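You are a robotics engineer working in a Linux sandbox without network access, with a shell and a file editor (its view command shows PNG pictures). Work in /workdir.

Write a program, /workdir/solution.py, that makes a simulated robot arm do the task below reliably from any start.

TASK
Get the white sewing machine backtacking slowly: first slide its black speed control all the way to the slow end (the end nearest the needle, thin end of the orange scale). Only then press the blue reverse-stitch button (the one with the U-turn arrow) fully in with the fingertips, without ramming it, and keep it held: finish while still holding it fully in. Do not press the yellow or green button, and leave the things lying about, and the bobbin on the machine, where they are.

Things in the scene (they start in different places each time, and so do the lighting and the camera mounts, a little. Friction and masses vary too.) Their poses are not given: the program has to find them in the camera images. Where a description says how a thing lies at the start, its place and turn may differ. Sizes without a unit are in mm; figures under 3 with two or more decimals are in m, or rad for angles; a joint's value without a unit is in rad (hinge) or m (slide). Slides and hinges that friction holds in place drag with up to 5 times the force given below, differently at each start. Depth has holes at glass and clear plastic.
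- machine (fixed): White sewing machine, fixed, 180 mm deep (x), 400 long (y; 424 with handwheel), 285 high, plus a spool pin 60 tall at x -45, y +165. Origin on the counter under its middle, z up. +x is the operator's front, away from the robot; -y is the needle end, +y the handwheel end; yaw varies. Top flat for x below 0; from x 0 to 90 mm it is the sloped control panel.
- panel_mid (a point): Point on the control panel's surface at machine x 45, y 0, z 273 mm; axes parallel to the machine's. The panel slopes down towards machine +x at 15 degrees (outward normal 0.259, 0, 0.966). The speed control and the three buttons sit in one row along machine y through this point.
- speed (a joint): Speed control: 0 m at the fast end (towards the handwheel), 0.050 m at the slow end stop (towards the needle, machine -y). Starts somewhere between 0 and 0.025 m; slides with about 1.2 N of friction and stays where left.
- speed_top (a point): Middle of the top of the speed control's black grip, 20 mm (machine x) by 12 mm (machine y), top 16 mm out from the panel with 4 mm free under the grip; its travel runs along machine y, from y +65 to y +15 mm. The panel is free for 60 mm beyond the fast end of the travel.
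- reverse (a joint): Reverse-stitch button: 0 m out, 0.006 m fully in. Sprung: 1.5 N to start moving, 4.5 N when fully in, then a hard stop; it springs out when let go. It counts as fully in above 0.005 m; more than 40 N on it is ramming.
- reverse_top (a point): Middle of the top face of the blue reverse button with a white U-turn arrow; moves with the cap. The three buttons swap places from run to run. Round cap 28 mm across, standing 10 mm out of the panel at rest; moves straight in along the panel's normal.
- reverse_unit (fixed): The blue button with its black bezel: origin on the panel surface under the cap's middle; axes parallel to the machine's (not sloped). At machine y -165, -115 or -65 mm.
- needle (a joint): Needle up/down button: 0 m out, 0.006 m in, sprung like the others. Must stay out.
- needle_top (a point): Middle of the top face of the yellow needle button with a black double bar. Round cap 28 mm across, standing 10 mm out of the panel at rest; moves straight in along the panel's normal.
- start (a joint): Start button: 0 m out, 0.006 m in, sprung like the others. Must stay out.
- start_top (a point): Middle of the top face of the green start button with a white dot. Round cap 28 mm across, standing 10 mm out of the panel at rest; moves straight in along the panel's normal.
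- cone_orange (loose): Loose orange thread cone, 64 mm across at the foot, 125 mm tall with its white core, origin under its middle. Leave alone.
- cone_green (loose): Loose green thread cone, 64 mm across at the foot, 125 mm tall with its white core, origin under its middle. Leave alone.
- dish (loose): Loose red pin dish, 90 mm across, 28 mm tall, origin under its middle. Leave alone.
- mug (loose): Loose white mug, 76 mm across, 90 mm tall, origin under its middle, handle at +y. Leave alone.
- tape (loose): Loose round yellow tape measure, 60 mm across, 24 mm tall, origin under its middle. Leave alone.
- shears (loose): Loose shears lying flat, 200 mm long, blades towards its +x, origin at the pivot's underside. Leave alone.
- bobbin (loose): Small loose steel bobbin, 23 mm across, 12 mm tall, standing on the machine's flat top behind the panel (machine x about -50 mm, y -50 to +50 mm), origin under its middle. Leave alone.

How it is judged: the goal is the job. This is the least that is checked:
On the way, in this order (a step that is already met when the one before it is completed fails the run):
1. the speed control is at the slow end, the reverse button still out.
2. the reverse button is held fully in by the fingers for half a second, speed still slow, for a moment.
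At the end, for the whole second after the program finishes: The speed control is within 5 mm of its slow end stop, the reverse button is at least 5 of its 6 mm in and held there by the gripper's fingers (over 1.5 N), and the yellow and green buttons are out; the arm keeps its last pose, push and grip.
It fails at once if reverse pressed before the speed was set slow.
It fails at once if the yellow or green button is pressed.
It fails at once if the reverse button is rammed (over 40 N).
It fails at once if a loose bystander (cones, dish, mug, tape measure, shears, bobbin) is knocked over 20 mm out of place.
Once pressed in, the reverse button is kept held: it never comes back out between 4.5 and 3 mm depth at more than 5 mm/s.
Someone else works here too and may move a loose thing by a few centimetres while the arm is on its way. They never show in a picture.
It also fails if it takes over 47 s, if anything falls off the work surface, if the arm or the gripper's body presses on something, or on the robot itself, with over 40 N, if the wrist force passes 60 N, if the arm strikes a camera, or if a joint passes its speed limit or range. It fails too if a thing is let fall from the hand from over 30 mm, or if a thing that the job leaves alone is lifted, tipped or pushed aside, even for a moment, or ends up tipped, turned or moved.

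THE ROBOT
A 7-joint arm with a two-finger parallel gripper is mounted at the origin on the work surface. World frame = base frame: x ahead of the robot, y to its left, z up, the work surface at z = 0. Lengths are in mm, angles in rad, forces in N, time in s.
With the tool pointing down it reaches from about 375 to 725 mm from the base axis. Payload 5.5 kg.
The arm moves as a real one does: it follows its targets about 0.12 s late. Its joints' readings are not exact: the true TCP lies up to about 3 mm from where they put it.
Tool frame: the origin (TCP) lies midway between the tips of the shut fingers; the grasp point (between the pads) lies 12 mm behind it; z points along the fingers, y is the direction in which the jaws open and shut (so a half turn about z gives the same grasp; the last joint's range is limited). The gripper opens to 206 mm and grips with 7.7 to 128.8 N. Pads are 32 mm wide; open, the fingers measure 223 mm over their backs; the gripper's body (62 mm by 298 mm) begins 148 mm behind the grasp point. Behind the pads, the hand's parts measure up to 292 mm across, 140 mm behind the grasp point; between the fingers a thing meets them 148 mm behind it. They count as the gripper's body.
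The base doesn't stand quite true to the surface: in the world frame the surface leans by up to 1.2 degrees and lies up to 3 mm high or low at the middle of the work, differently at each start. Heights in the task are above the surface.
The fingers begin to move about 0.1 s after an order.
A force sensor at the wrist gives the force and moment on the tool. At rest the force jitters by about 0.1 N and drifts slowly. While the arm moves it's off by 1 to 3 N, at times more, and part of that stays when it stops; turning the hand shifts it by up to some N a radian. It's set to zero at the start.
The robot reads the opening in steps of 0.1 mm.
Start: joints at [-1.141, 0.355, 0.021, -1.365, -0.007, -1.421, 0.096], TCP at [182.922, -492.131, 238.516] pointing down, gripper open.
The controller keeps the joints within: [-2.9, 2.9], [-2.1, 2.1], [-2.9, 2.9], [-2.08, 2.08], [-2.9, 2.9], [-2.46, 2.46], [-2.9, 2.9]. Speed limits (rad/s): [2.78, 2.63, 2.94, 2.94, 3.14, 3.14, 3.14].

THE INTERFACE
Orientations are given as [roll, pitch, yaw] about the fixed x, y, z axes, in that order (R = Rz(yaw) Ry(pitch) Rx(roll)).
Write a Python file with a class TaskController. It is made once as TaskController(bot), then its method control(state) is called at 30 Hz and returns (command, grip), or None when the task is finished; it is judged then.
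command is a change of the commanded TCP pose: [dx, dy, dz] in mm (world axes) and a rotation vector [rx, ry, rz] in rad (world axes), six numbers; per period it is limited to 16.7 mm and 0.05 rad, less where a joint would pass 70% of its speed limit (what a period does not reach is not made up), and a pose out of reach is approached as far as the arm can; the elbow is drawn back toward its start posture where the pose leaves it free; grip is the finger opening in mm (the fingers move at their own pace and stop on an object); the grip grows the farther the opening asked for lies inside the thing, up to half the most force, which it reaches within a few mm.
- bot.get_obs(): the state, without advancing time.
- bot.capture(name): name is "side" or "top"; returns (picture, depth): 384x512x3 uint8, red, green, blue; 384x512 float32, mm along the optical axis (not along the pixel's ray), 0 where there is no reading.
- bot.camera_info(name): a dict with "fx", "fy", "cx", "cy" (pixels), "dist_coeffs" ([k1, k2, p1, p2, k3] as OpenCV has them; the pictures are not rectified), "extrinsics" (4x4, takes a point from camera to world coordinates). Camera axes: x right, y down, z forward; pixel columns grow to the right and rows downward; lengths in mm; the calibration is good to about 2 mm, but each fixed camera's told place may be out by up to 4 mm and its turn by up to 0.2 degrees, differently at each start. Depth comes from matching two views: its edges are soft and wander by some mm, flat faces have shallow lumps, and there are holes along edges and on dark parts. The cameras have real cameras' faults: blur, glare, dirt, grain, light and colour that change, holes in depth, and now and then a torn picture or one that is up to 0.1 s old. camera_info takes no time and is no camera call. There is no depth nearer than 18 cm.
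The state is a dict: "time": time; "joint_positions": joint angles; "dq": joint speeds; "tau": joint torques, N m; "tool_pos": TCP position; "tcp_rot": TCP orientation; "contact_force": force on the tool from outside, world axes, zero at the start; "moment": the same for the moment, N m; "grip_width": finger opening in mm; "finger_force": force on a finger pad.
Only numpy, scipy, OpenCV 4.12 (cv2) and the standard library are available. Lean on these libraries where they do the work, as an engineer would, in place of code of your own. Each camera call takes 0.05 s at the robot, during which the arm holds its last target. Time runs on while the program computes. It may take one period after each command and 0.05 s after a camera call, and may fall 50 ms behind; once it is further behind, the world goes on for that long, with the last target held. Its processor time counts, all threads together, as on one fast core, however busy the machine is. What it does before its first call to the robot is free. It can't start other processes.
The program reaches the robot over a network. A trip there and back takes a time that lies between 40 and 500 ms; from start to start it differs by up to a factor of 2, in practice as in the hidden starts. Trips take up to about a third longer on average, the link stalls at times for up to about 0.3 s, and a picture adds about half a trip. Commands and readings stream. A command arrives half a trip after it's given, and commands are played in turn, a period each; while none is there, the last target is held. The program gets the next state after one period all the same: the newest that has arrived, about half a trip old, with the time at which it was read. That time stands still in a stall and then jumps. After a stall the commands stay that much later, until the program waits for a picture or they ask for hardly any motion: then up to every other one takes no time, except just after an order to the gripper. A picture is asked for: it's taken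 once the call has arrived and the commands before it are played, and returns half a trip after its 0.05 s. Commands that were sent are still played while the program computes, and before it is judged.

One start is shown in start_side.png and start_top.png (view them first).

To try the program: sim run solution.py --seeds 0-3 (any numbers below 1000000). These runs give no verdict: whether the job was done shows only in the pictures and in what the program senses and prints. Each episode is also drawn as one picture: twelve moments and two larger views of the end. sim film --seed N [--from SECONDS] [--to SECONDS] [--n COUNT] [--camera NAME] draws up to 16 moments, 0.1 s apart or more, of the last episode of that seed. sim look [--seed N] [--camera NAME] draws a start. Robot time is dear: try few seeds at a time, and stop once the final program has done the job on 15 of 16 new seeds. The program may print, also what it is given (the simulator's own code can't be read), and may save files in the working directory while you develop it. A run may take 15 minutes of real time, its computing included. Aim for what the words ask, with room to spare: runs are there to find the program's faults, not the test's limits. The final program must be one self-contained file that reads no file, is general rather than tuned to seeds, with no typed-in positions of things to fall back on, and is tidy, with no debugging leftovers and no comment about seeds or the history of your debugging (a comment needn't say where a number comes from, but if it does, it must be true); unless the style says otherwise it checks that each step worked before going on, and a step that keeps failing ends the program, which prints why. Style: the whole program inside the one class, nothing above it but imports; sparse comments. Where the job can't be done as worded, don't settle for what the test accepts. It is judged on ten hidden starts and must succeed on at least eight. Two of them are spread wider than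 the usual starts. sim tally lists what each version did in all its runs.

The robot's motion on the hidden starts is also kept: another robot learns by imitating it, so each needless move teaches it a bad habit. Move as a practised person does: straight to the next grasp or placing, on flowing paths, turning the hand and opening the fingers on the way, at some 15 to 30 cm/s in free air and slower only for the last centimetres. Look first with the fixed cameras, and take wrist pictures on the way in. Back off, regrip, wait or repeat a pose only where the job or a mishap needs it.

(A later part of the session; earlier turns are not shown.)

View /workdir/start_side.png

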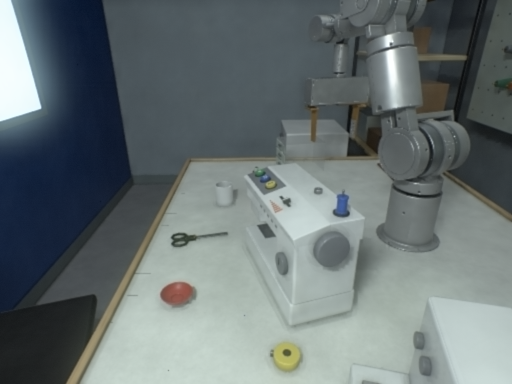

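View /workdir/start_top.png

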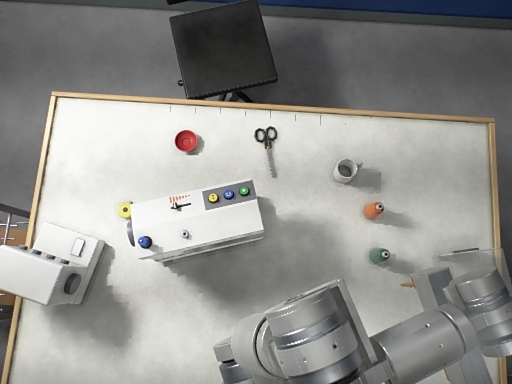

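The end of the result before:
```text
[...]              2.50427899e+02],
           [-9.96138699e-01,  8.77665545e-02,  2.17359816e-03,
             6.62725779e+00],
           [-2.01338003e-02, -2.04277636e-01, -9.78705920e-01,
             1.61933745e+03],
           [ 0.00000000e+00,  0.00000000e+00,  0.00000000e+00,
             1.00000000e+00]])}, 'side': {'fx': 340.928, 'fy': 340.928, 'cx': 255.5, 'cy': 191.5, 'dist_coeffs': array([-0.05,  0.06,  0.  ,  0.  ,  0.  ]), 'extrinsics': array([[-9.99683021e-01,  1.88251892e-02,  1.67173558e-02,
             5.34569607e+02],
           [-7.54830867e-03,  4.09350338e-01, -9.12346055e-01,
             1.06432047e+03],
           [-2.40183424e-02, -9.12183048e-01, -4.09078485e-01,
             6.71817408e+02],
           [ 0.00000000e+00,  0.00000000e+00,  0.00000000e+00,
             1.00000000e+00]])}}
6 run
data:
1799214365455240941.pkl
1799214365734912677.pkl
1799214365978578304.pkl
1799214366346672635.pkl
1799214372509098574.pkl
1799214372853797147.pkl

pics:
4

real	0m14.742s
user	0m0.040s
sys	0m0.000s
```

```bash
cd /workdir; cat > view.py <<'E'
import pickle,glob,cv2,numpy as np
rows=[];rows2=[];full=[]
for f in sorted(glob.glob('data/*.pkl')):
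    d=pickle.load(open(f,'rb'))
    out=[]
    for n,im,de in d['caps'][:2]:
        c=d['info'][n];K=np.array([[c['fx'],0,c['cx']],[0,c['fy'],c['cy']],[0,0,1]])
        uv=np.stack(np.meshgrid(np.arange(512.),np.arange(384.)),-1).reshape(-1,1,2)
        r=cv2.undistortPoints(uv,K,c['dist_coeffs']).reshape(384,512,2)
        P=np.dstack([r*de[...,None],de])@c['extrinsics'][:3,:3].T+c['extrinsics'][:3,3]
        m=(de>0)&(P[...,2]>250)&(P[...,2]<300)&(P[...,0]>380)&(P[...,0]<800)&(abs(P[...,1]-100)<400)
        v,u=np.nonzero(m);u=int(np.median(u));v=int(np.median(v))
        sl=np.s_[v-45:v+45,u-80:u+80]
        z=cv2.applyColorMap(np.clip((P[...,2]-245)*4.5,0,255).astype('u1'),cv2.COLORMAP_TURBO);z[de==0]=0
        out+=[cv2.resize(im[sl][...,::-1],None,fx=3,fy=3,interpolation=cv2.INTER_CUBIC),cv2.resize(z[sl],None,fx=3,fy=3,interpolation=0)]
    full.append(d['caps'][0][1][...,::-1])
    rows.append(np.hstack(out))
cv2.imwrite('pics/v.png',np.vstack(rows[:6]))
cv2.imwrite('pics/f.png',np.vstack([np.hstack(full[:3]),np.hstack(full[3:6])]))
E
python3 view.py
```

View /workdir/pics/v.png

View /workdir/pics/f.png

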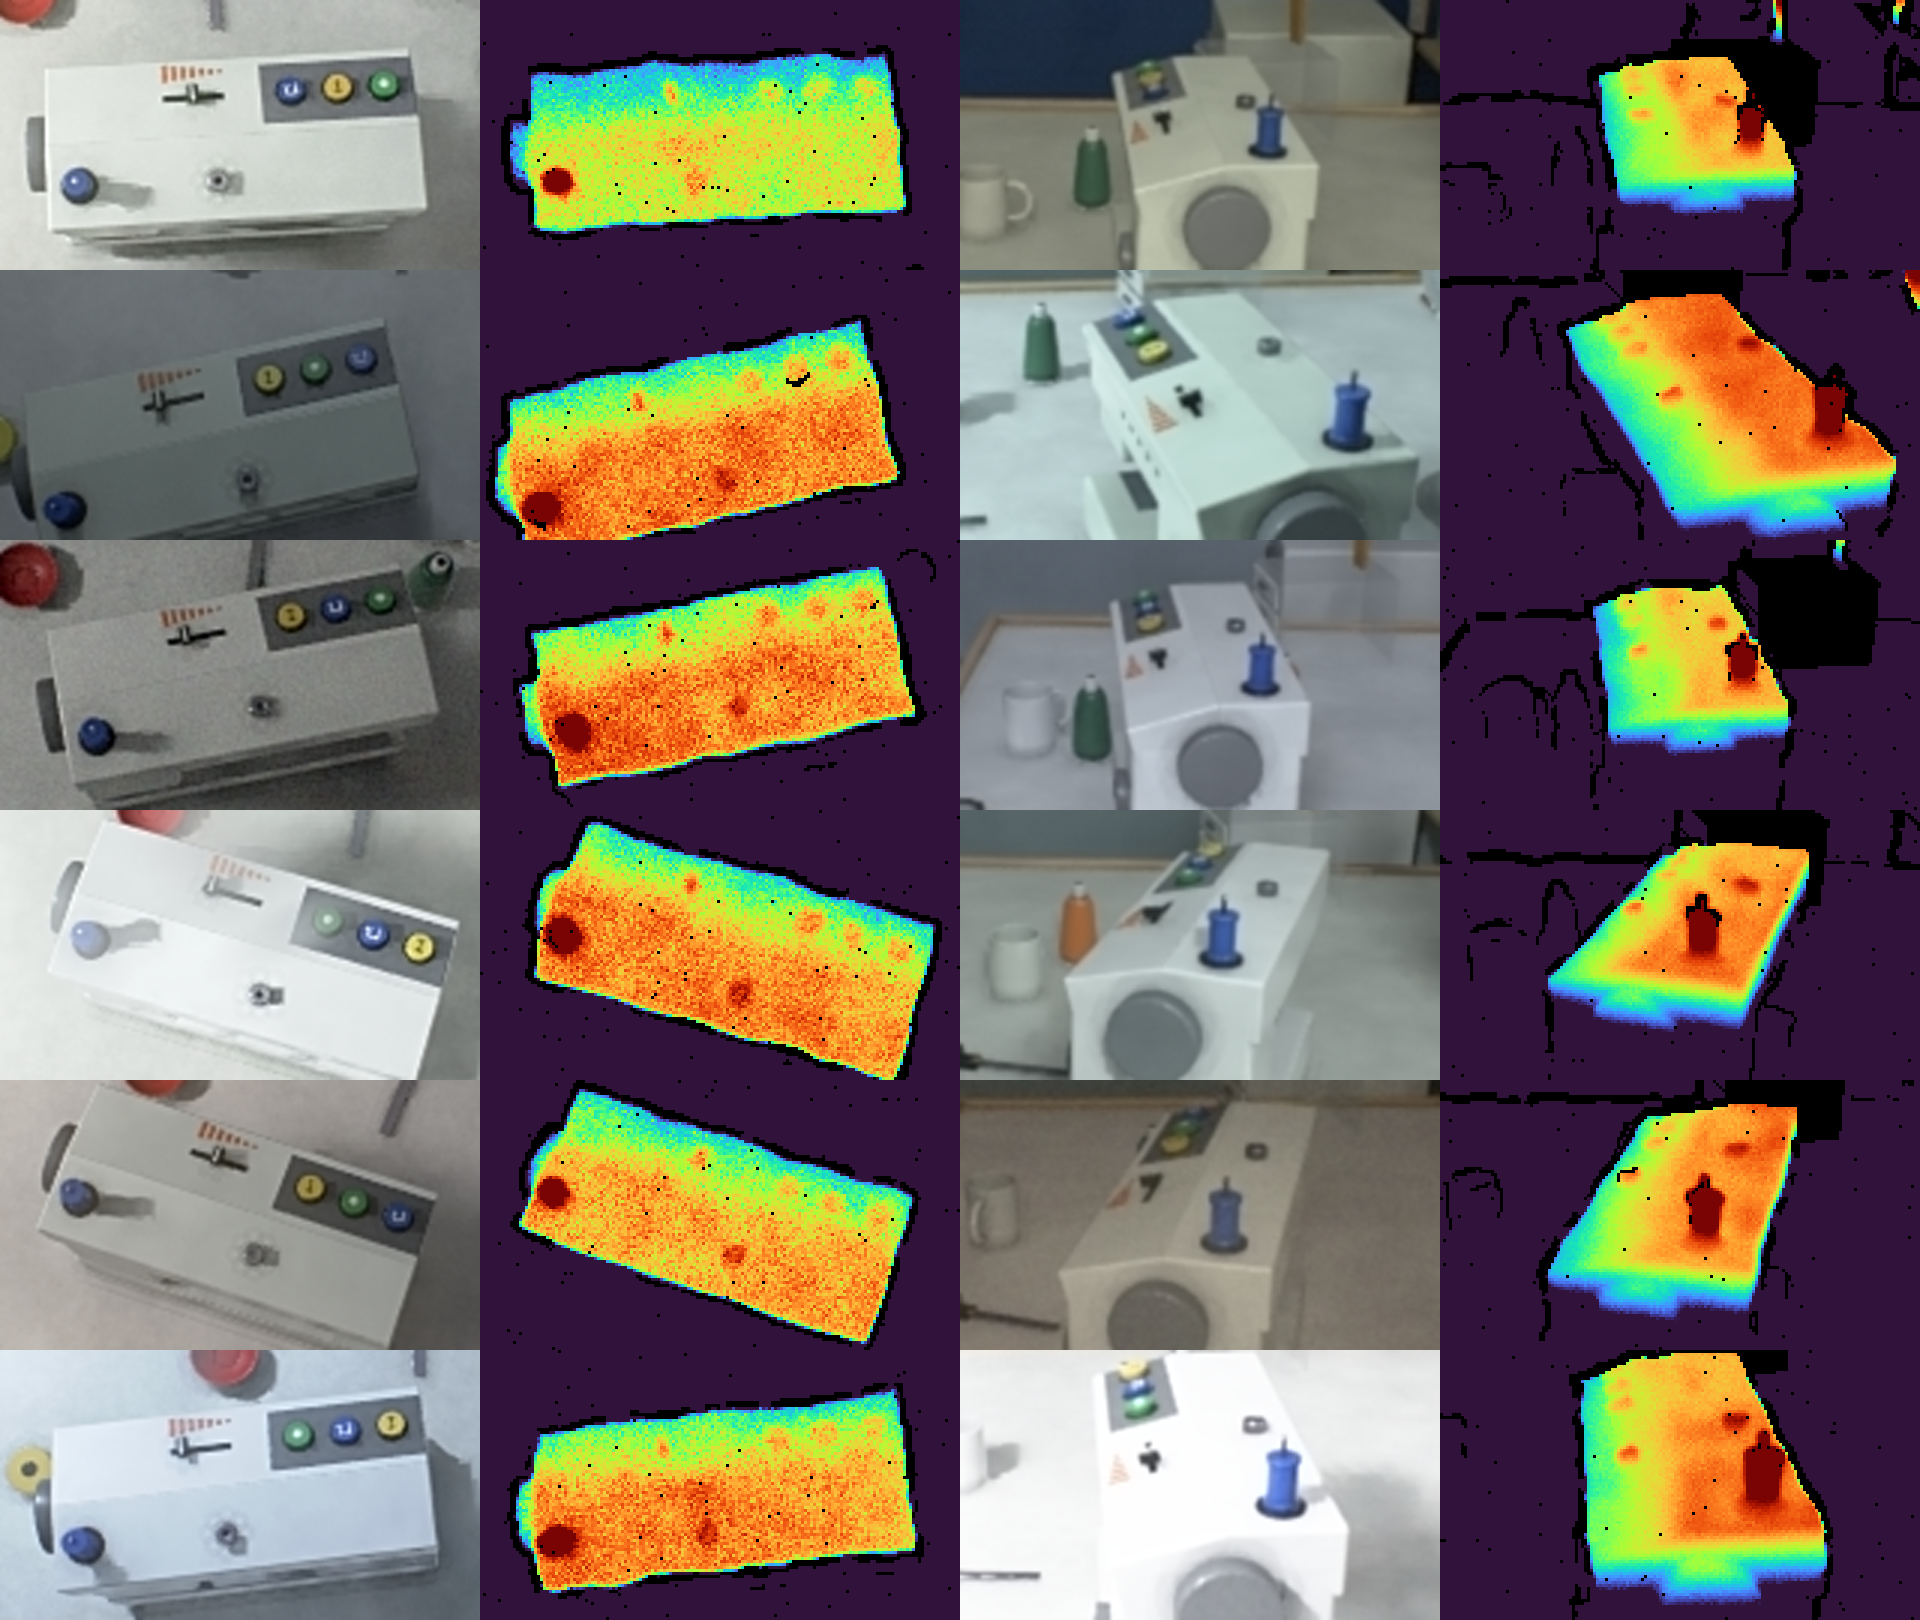

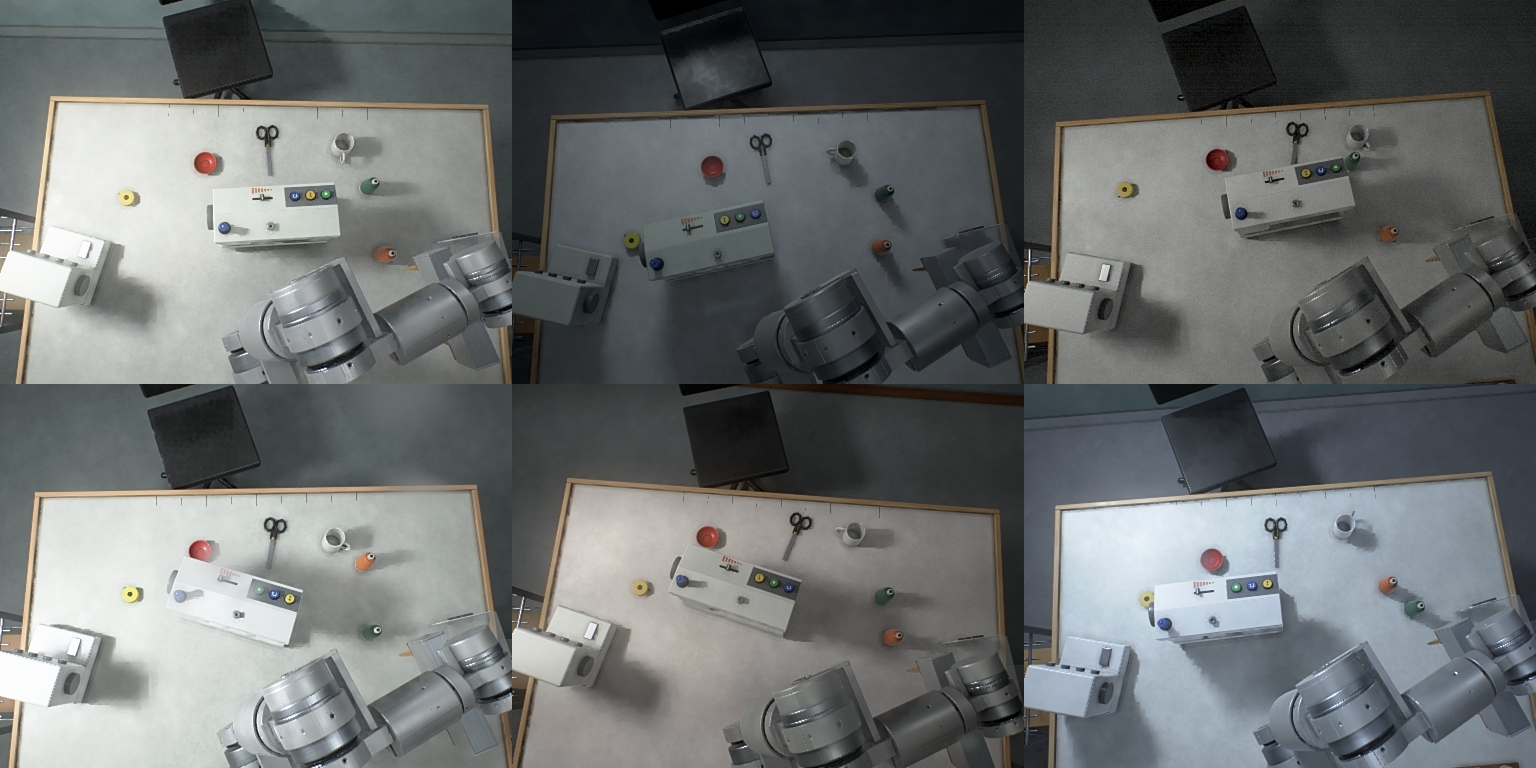

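```bash
cd /workdir; cat > view2.py <<'E'
import pickle,glob,cv2,numpy as np
rows=[]
for f in sorted(glob.glob('data/*.pkl'))[0:6:2]:
    d=pickle.load(open(f,'rb'))
    out=[]
    for (n,im,de),sl in zip(d['caps'][:2],[np.s_[215:384,340:512],np.s_[50:219,230:402]]):
        c=d['info'][n];K=np.array([[c['fx'],0,c['cx']],[0,c['fy'],c['cy']],[0,0,1]])
        uv=np.stack(np.meshgrid(np.arange(512.),np.arange(384.)),-1).reshape(-1,1,2)
        r=cv2.undistortPoints(uv,K,c['dist_coeffs']).reshape(384,512,2)
        P=np.dstack([r*de[...,None],de])@c['extrinsics'][:3,:3].T+c['extrinsics'][:3,3]
        z=cv2.applyColorMap(np.clip((P[...,2])*.5,0,255).astype('u1'),cv2.COLORMAP_TURBO);z[de==0]=0
        out+=[cv2.resize(im[sl][...,::-1],None,fx=3,fy=3,interpolation=cv2.INTER_CUBIC),cv2.resize(z[sl],None,fx=3,fy=3,interpolation=0)]
    rows.append(np.hstack(out))
cv2.imwrite('pics/v.png',np.vstack(rows[:6]))
E
python3 view2.py; sim look --seed 0; sim look --seed 0 --camera foo
```

View /workdir/pics/v.png

```text
picture: /workdir/pics/look_1.png
refused: cameras: side, top
```

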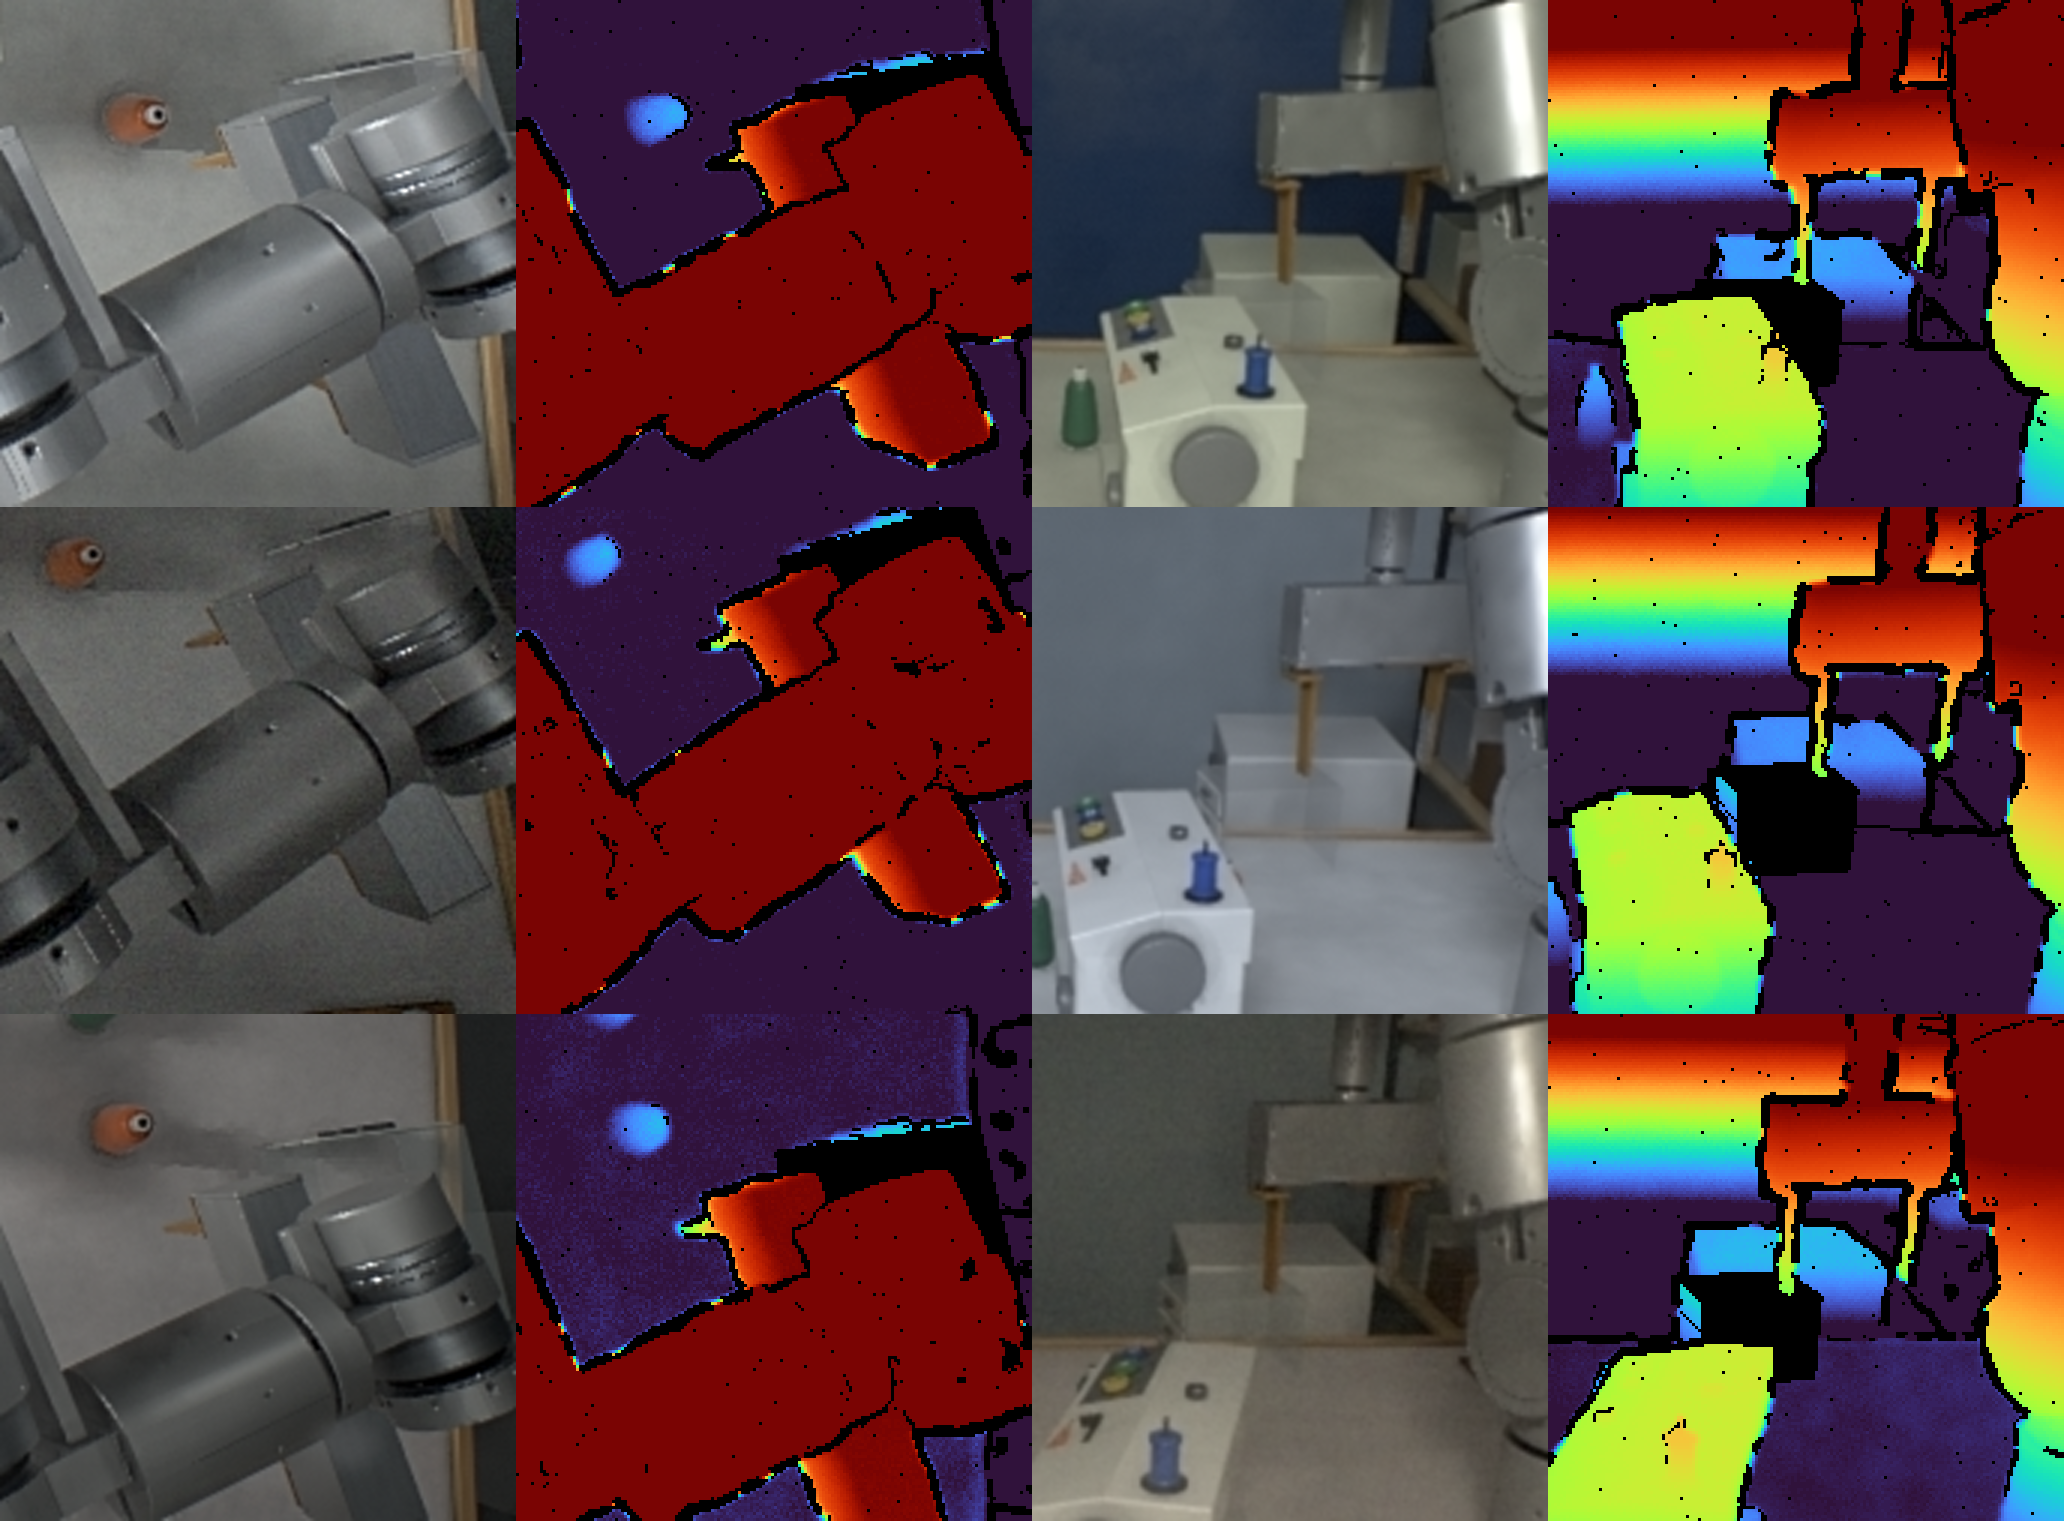

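```bash
cd /workdir; cat > v3.py <<'E'
import pickle,glob,cv2,numpy as np
from scipy.spatial.transform import Rotation as Rot
np.set_printoptions(precision=2,suppress=True)
def cloud(c,de):
    K=np.array([[c['fx'],0,c['cx']],[0,c['fy'],c['cy']],[0,0,1]])
    uv=np.stack(np.meshgrid(np.arange(512.),np.arange(384.)),-1).reshape(-1,1,2)
    r=cv2.undistortPoints(uv,K,c['dist_coeffs']).reshape(384,512,2)
    P=np.dstack([r*de[...,None],de])@c['extrinsics'][:3,:3].T+c['extrinsics'][:3,3]
    P[de==0]=np.nan
    return P,K
def plane(p):
    A=np.c_[p[:,:2],np.ones(len(p))];k=np.ones(len(p),bool)
    for t in (15,8,5,4,4):
        c=np.linalg.lstsq(A[k],p[k,2],rcond=None)[0];k=abs(A@c-p[:,2])<t
    return c
rows=[]
for f in sorted(glob.glob('data/*.pkl')):
    d=pickle.load(open(f,'rb'));out=[]
    for i,(n,im,de) in enumerate(d['caps'][:4]):
        c=d['info'][n];P,K=cloud(c,de)
        if i==0:
            m=((P[...,2]>245)&(P[...,2]<310)).astype('u1')
            N,l,s,_=cv2.connectedComponentsWithStats(cv2.morphologyEx(m,cv2.MORPH_OPEN,np.ones((3,3))))
            p=P[l==1+np.argmax(s[1:,4])]
            (x,y),(w,h),a=cv2.minAreaRect(p[:,:2].astype('f4'))
            if w>h:a+=90
            a=(a+90)%180-90;print('rect',x,y,w,h,a)
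        p=P[(abs(P[...,2])<30)&(np.hypot(P[...,0]-x,P[...,1]-y)<450)]
        pl=plane(p);nz=np.array([-pl[0],-pl[1],1]);nz/=np.linalg.norm(nz)
        R=Rot.align_vectors([nz],[[0,0,1]])[0].as_matrix()@Rot.from_euler('z',a,degrees=True).as_matrix()
        o=np.array([x,y,pl@[x,y,1]]);o[:2]-=285*nz[:2]
        Q=(P-o)@R
        fl=(Q[...,0]>-75)&(Q[...,0]<-10)&(abs(Q[...,1])<140)&(Q[...,2]>240)&(Q[...,2]<310)
        sl=(Q[...,0]>15)&(Q[...,0]<75)&(Q[...,1]>-30)&(Q[...,1]<180)&(Q[...,2]>240)&(Q[...,2]<310)
        dz=np.median(Q[fl][:,2])-285;ds=np.median(Q[sl][:,2]+Q[sl][:,0]*.268)-285
        print(n,'tilt',np.degrees(pl[:2]),'table %.1f top %.1f slope %.1f'%(o[2],o[2]+dz,o[2]+ds))
        if i<2:
            X,Y=np.meshgrid(np.arange(110,-20,-.5),np.arange(120,-220,-.5),indexing='ij')
            W=np.dstack([X,Y,285+dz-.268*X])@R.T+o
            T=np.linalg.inv(c['extrinsics'])
            uv=cv2.projectPoints(W.reshape(-1,3),cv2.Rodrigues(T[:3,:3])[0],T[:3,3],K,c['dist_coeffs'])[0].reshape(*X.shape,2).astype('f4')
            out.append(cv2.remap(im[...,::-1],uv,None,cv2.INTER_CUBIC))
    rows.append(np.hstack(out))
cv2.imwrite('pics/v.png',np.vstack(rows))
E
python3 v3.py
```

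View /workdir/pics/v.png

```text
rect 456.6164245605469 -22.333114624023438 182.44192504882812 421.5834655761719 4.871335029602051
top tilt [1.14 0.13] table -7.0 top -6.5 slope -7.2
side tilt [1.18 0.12] table -0.8 top 0.4 slope -1.0
top tilt [1.19 0.12] table -7.0 top -6.5 slope -7.1
side tilt [1.16 0.16] table -0.9 top -1.0 slope -1.3
rect 391.936279296875 231.97750854492188 180.84373474121094 423.85382080078125 10.757370948791504
top tilt [-1.05  0.16] table 2.1 top 2.3 slope 3.0
side tilt [-1.05 -0.16] table 4.0 top 3.8 slope 5.2
top tilt [-1.08  0.18] table 2.1 top 2.4 slope 3.2
side tilt [-1.08 -0.12] table 3.8 top 3.5 slope 5.2
rect 538.4791259765625 -13.605010986328125 181.99673461914062 422.7724914550781 6.366093158721924
top tilt [0.33 0.71] table 3.4 top 3.5 slope 2.5
side tilt [0.32 0.82] table -3.1 top -2.8 slope -2.7
top tilt [0.33 0.79] table 3.4 top 3.2 slope 2.4
side tilt [0.32 0.8 ] table -3.0 top -2.9 slope -3.0
rect 475.55535888671875 84.17156982421875 426.31622314453125 183.36654663085938 -17.2664794921875
top tilt [0.02 0.72] table 1.5 top 2.3 slope 1.0
side tilt [-0.24  0.74] table 1.1 top 1.1 slope 0.3
top tilt [0.03 0.69] table 1.4 top 2.0 slope 1.8
side tilt [-0.23  0.77] table 1.1 top 0.5 slope 0.3
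rect 509.8730773925781 143.65151977539062 416.791748046875 177.64617919921875 -13.797073364257812
top tilt [-0.68 -0.08] table -0.3 top -0.9 slope 0.2
side tilt [-0.85 -0.16] table 1.1 top 1.8 slope 2.3
top tilt [-0.69 -0.05] table -0.3 top -1.1 slope -0.4
side tilt [-0.83 -0.17] table 1.1 top 1.0 slope 2.2
rect 457.09051513671875 228.28463745117188 179.25120544433594 423.360595703125 2.0486361980438232
top tilt [-0.04  1.09] table 2.3 top 2.4 slope 2.0
side tilt [-0.04  1.07] table 2.3 top 1.6 slope 1.9
top tilt [-0.08  1.07] table 2.2 top 2.0 slope 2.4
side tilt [-0.02  1.09] table 2.3 top 1.9 slope 1.7
```

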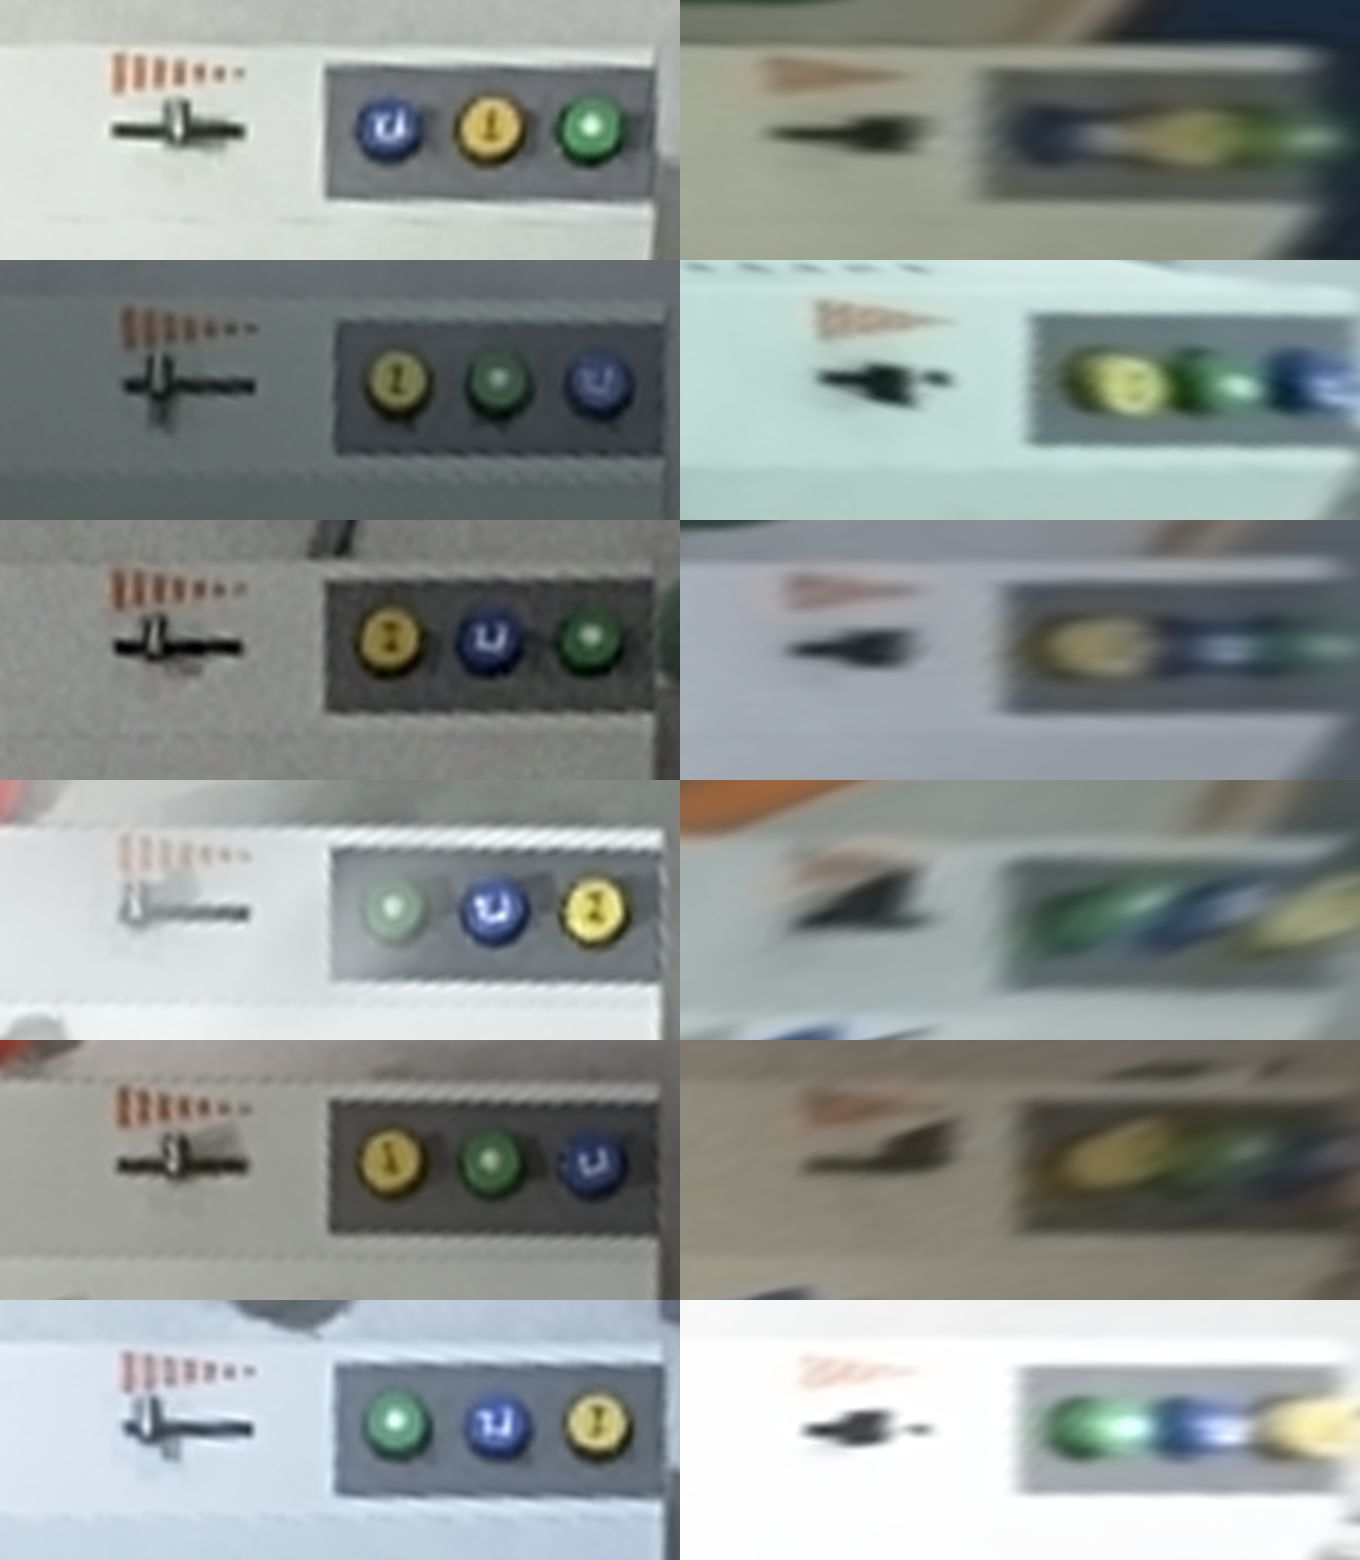

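```bash
cd /workdir; cat > solution.py <<'E'
import itertools

import cv2
import numpy as np
from scipy import ndimage, optimize
from scipy.interpolate import BSpline
from scipy.spatial.transform import Rotation


class TaskController:
    """Pushes the speed control to its slow stop with shut fingers, then holds the blue button in.

    Panel frame: origin at panel_mid, x down the slope, y along the machine, z out of the panel.
    """

    class Failed(Exception):
        pass

    DT = 1 / 30
    HEIGHT = 285.0
    PANEL_MID = np.array([45.0, 0.0, 273.0])
    SLOPE = Rotation.from_euler("y", 15, degrees=True)
    BUTTONS_Y = (-65.0, -115.0, -165.0)
    CAP_TOP, CAP_TRAVEL = 10.0, 6.0
    FAST_Y, SLOW_Y = 65.0, 15.0
    PUSH_OFFSET = 6.0 + 8.5  # half the grip plus half the shut fingers
    PUSH_HEIGHT = 6.5
    CLEAR_HEIGHT = 38.0

    def __init__(self, bot):
        self.bot = bot
        self.state = None
        self.steps = self.job()

    def control(self, state):
        self.state = state
        try:
            return next(self.steps)
        except StopIteration:
            return None
        except self.Failed as reason:
            print("Giving up:", reason)
            return None

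    # ---- seeing ----

    def look(self, name):
        picture, depth = self.bot.capture(name)
        info = self.bot.camera_info(name)
        matrix = np.array([[info["fx"], 0, info["cx"]], [0, info["fy"], info["cy"]], [0, 0, 1]])
        dist = np.asarray(info["dist_coeffs"], float)
        pose = np.asarray(info["extrinsics"], float)
        rows, cols = np.indices(depth.shape, dtype=float)
        pixels = np.dstack([cols, rows])[::2, ::2]
        depth = np.where(depth > 0, depth, np.nan)[::2, ::2, None]
        rays = cv2.undistortPoints(pixels.reshape(-1, 1, 2), matrix, dist).reshape(pixels.shape)
        cloud = np.dstack([rays * depth, depth]) @ pose[:3, :3].T + pose[:3, 3]
        return {"picture": picture.astype(np.float32), "grey": picture.mean(axis=2), "cloud": cloud,
                "matrix": matrix, "dist": dist, "pose": pose}

    @staticmethod
    def sample(view, image, points):
        local = (points.reshape(-1, 3) - view["pose"][:3, 3]) @ view["pose"][:3, :3]
        pixels = cv2.projectPoints(local, np.zeros(3), np.zeros(3), view["matrix"], view["dist"])[0]
        values = ndimage.map_coordinates(image, pixels[:, 0, ::-1].T, order=1, mode="nearest")
        return values.reshape(points.shape[:-1])

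    def find_outline(self, view):
        """Centre and yaw of the machine-sized patch at the machine's height."""
        cloud = view["cloud"]
        mask = ndimage.binary_opening(np.abs(cloud[..., 2] - self.HEIGHT + 8) < 32, np.ones((2, 2)))
        labels, count = ndimage.label(mask)
        found = []
        for label in range(1, count + 1):
            points = cloud[labels == label]
            if len(points) > 500:
                centre, size, angle = cv2.minAreaRect(points[:, :2].astype(np.float32))
                yaw = (angle + 90 * (size[0] > size[1]) + 90) % 180 - 90
                found.append((abs(min(size) - 178) + abs(max(size) - 415), centre, np.radians(yaw)))
        if not found or min(found)[0] > 70:
            raise self.Failed("the machine is not in the top view")
        return min(found)[1:]

    def find_surface_tilt(self, view, centre):
        points = view["cloud"].reshape(-1, 3) - [*centre, 0]
        points = points[(np.abs(points[:, 2]) < 30) & (np.hypot(points[:, 0], points[:, 1]) < 450)]
        if len(points) < 300:
            raise self.Failed("too little of the work surface is seen")
        design = np.c_[points[:, :2], np.ones(len(points))]
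        keep = np.ones(len(points), bool)
        for limit in (15, 8, 5, 4, 4):
            plane = np.linalg.lstsq(design[keep], points[keep, 2], rcond=None)[0]
            keep = np.abs(design @ plane - points[:, 2]) < limit
        return Rotation.from_rotvec([plane[1], -plane[0], 0])

    def settle_on_depth(self, view, origin, axes):
        """Shifts the panel frame along its normal onto the panel as this camera measures it."""
        x, y, z = ((view["cloud"].reshape(-1, 3) - origin) @ axes).T
        bare = (np.abs(x) < 30) & (np.abs(z) < 20) & (y > -30) & (y < 170)
        if bare.sum() < 30:
            raise self.Failed("no depth on the control panel")
        return origin + axes[:, 2] * np.median(z[bare])

    @staticmethod
    def panel_marks():
        """Pairs of points on the light and the dark side of the button plate's and the slot's edges."""
        pairs = []
        for side in (-1, 1):
            pairs += [((side * 37, y, 0), (side * 31, y, 0)) for y in np.linspace(-190, -40, 16)]
            pairs += [((side * 6, y, 0), (0, y, 0)) for y in np.linspace(12, 68, 8)]
        pairs += [((x, -30, 0), (x, -36, 0)) for x in np.linspace(-28, 28, 16)]
        return np.array(pairs)

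    def fit_marks(self, view, origin, axes, turns):
        """Slides and turns the panel frame in its plane until the marks' contrast is greatest."""
        marks = self.panel_marks()

        def frame(shift):
            turn = Rotation.from_rotvec([0, 0, shift[2] / 100]).as_matrix()
            return origin + axes[:, :2] @ shift[:2], turn @ axes

        def contrast(shifts):
            points = np.array([marks @ a.T + o for o, a in map(frame, shifts)])
            light, dark = np.moveaxis(self.sample(view, view["grey"], points), -1, 0)
            return (light - dark) / (light + dark + 1)

        grid = np.array(list(itertools.product(np.arange(-12.0, 13, 3), np.arange(-15.0, 16, 5), turns)))
        start = grid[contrast(grid).mean(axis=1).argmax()]
        best = optimize.minimize(lambda shift: -contrast([shift]).mean(), start, method="Nelder-Mead",
                                 options={"initial_simplex": start + np.vstack([np.zeros(3), 1.5 * np.eye(3)]),
                                          "xatol": 0.2, "fatol": 1e-3}).x
        if np.mean(contrast([best]) > 0.02) < 0.7:
            raise self.Failed("the panel's markings were not recognised")
        return frame(best)

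    def find_blue(self, view, origin, axes):
        angles = np.linspace(0, 2 * np.pi, 16, endpoint=False)
        ring = np.array([(r * np.cos(a), r * np.sin(a), self.CAP_TOP) for r in (8, 10.5) for a in angles])
        points = np.array([ring + [0, y, 0] for y in self.BUTTONS_Y]) @ axes.T + origin
        r, g, b = (np.log(np.median(self.sample(view, view["picture"][..., c], points), axis=1) + 5)
                   for c in range(3))
        likeness = np.array([b - (r + g) / 2, g - (r + b) / 2, r - b])  # blue, green, yellow
        blue = max(itertools.permutations(range(3)), key=lambda order: likeness[range(3), order].sum())[0]
        if likeness[0, blue] - np.delete(likeness[0], blue).max() < 0.05:
            raise self.Failed("no button is clearly blue")
        return self.BUTTONS_Y[blue]

    def find_grip(self, view, origin, axes):
        """Where along its travel the speed control's grip stands out of the panel."""
        x, y, z = ((view["cloud"].reshape(-1, 3) - origin) @ axes).T
        near = (np.abs(x) < 12) & (np.abs(y - 40) < 40) & (np.abs(z) < 25)
        places = np.arange(self.SLOW_Y, self.FAST_Y + 1)
        weights = np.exp(-0.5 * ((places[:, None] - y[near]) / 5) ** 2)
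        rise = weights @ z[near] / (weights.sum(axis=1) + 1)
        return places[rise.argmax()] if rise.max() > 3 else self.FAST_Y

    def survey(self):
        top = self.look("top")
        centre, yaw = self.find_outline(top)
        machine = self.find_surface_tilt(top, centre) * Rotation.from_euler("z", yaw)
        # The outline includes part of the handwheel, which pulls its centre towards +y.
        origin = np.array([*centre, self.HEIGHT]) + machine.apply(self.PANEL_MID - [0, 8, self.HEIGHT])
        axes = (machine * self.SLOPE).as_matrix()
        origin, axes = self.fit_marks(top, self.settle_on_depth(top, origin, axes), axes, (-3, -1.5, 0, 1.5, 3))
        origin = self.settle_on_depth(top, origin, axes)
        self.blue_y = self.find_blue(top, origin, axes)
        self.grip_y = self.find_grip(top, origin, axes)

        side = self.look("side")
        second = self.settle_on_depth(side, origin, axes)
        second = self.fit_marks(side, second, axes, (0,))[0]
        self.dbg = (origin, second, self.find_grip(side, second, axes))
        self.origin, self.axes = (origin + second) / 2, axes

    # ---- moving ----

    def world(self, point):
        return self.origin + self.axes @ point

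    def step(self, position, rotation=None):
        turn = np.zeros(3)
        if rotation is not None:
            turn = (rotation * self.rotation.inv()).as_rotvec()
            self.rotation = rotation
        move, self.position = position - self.position, position
        return np.r_[move, turn], 0.0

    def follow(self, corners, speed, rotation=None):
        corners = np.vstack([self.position, corners])
        degree = min(3, len(corners) - 1)
        knots = np.r_[[0] * degree, np.linspace(0, 1, len(corners) - degree + 1), [1] * degree]
        path = BSpline(knots, corners, degree)(np.linspace(0, 1, 400))
        along = np.r_[0, np.cumsum(np.linalg.norm(np.diff(path, axis=0), axis=1))]
        v = np.minimum(speed, np.sqrt(2 * np.minimum(500 * along, 250 * (along[-1] - along))))
        times = np.r_[0, np.cumsum(2 * np.diff(along) / (v[1:] + v[:-1]))]
        first = self.rotation
        turn = np.zeros(3) if rotation is None else (rotation * first.inv()).as_rotvec()
        for t in np.arange(self.DT, times[-1] + self.DT, self.DT):
            u = min(1, np.interp(t, times, along) / along[-1] / 0.9)
            yield self.step(np.array([np.interp(t, times, c) for c in path.T]),
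                            Rotation.from_rotvec(turn * u * u * (3 - 2 * u)) * first)

    def hold(self, seconds):
        for _ in range(round(seconds / self.DT)):
            yield self.step(self.position)

    def job(self):
        self.survey()
        self.position = np.array(self.state["tool_pos"], float)
        self.rotation = Rotation.from_euler("xyz", self.state["tcp_rot"])
        hand = Rotation.from_matrix(self.axes) * Rotation.from_euler("x", np.pi)
        y = self.grip_y + self.PUSH_OFFSET + 12
        goal = self.world([0, y, self.PUSH_HEIGHT])
        above = self.world([0, y, 70])
        a0, a1 = (np.arctan2(p[1], p[0]) for p in (self.position, above))
        r0, r1 = (np.hypot(p[1], p[0]) for p in (self.position, above))
        via = [[(r0 + (r1 - r0) * u) * np.cos(a0 + (a1 - a0) * u), (r0 + (r1 - r0) * u) * np.sin(a0 + (a1 - a0) * u), above[2] + 10] for u in (0.2, 0.5, 0.8)]
        yield from self.follow(via + [above, self.world([0, y, 35]), goal], 280, hand)
        yield from self.hold(0.6)
        yield from self.follow([self.world([0, self.SLOW_Y + self.PUSH_OFFSET + 9, self.PUSH_HEIGHT])], 50)
        for d, tag in ((-self.axes[:, 1], 0), (-self.axes[:, 2], 1)):
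            for _ in range(200):
                if -self.state["contact_force"] @ d > 13:
                    break
                yield self.step(self.position + d * 4 * self.DT)
            yield from self.hold(1.0)
            if tag == 0:
                y = self.SLOW_Y + self.PUSH_OFFSET + 5
                yield from self.follow([self.world([0, y, 10]), self.world([0, y, 40]), self.world([0, self.blue_y, 45]), self.world([0, self.blue_y, 17])], 200)
E
cat > wrap.txt <<'E'

_Base=TaskController
import pickle,time
class TaskController(_Base):
    def __init__(s,bot):
        s.log=[];s.caps=[]
        class B:
            def capture(_,n):
                r=bot.capture(n);s.caps.append((n,*r));return r
            def __getattr__(_,k): return getattr(bot,k)
        s.real=bot
        super().__init__(B())
    def control(s,st):
        r=super().control(st)
        fr=s.steps.gi_yieldfrom
        s.log.append((st,getattr(s,'position',np.zeros(3)).copy(),fr.__name__ if fr else ''))
        if r is None:
            s.real.capture and s.caps.append(('side',*s.real.capture('side')))
            pickle.dump(dict(log=s.log,caps=s.caps,info={n:s.real.camera_info(n) for n in('top','side')},
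              v={k:v for k,v in s.__dict__.items() if isinstance(v,(float,int,tuple,np.ndarray))}),open('/workdir/runs/%d.pkl'%time.time_ns(),'wb'))
        return r
E
mkdir -p runs; cat > off.py <<'E'
import pickle,glob,time,numpy as np,sys
from solution import TaskController
np.set_printoptions(precision=1,suppress=True)
class Bot:
    def __init__(s,d,k): s.d=d;s.k=k
    def capture(s,n):
        c=[c for c in s.d['caps'] if c[0]==n];return c[s.k%len(c)][1:]
    def camera_info(s,n): return s.d['info'][n]
for f in sorted(glob.glob('data/*.pkl')):
    d=pickle.load(open(f,'rb'))
    for k in (0,1):
        c=TaskController(Bot(d,k));t=time.process_time()
        try:c.survey()
        except c.Failed as e: print(e);continue
        print(c.dbg[0],(c.dbg[1]-c.dbg[0])@c.axes,'yaw %.2f'%np.degrees(np.arctan2(-c.axes[0,1],c.axes[1,1])),c.blue_y,c.grip_y,c.dbg[2],'%.2fs'%(time.process_time()-t))
E
OMP_NUM_THREADS=1 python3 off.py
```

```text
[501.4 -28.  266.8] [-3.1  7.7  6.3] yaw 4.59 -65.0 43.0 37.0 0.07s
[501.5 -28.2 266.9] [-3.2  6.   5.6] yaw 4.58 -65.0 42.0 43.0 0.05s
[439.7 227.1 274.5] [ 4.3 -7.4  1.6] yaw 10.38 -165.0 53.0 46.0 0.06s
[439.8 227.  274.9] [ 4.4 -7.1  1.2] yaw 10.37 -165.0 51.0 46.0 0.06s
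[586.3 -17.7 275.1] [ 0.2 -0.9 -4.9] yaw 6.52 -115.0 50.0 53.0 0.06s
[585.8 -17.6 275.3] [ 0.8 -0.8 -5.2] yaw 6.65 -115.0 53.0 52.0 0.06s
[513.6  59.7 274.1] [-2.9 -0.8 -1.1] yaw -17.54 -115.0 63.0 62.0 0.06s
[513.5  59.8 274.8] [-2.6 -1.2 -1.8] yaw -17.57 -115.0 60.0 60.0 0.06s
[552.3 121.4 272.2] [ 0.1 -2.7  2.1] yaw -14.15 -165.0 37.0 40.0 0.06s
[552.5 121.5 271.3] [-0.1 -3.8  2.7] yaw -14.05 -165.0 38.0 41.0 0.06s
[502.5 215.5 274.4] [-0.1 -2.6 -0.1] yaw 2.00 -115.0 58.0 54.0 0.06s
[502.5 215.4 275.3] [ 0.2 -2.2 -0.9] yaw 1.98 -115.0 62.0 61.0 0.06s
```

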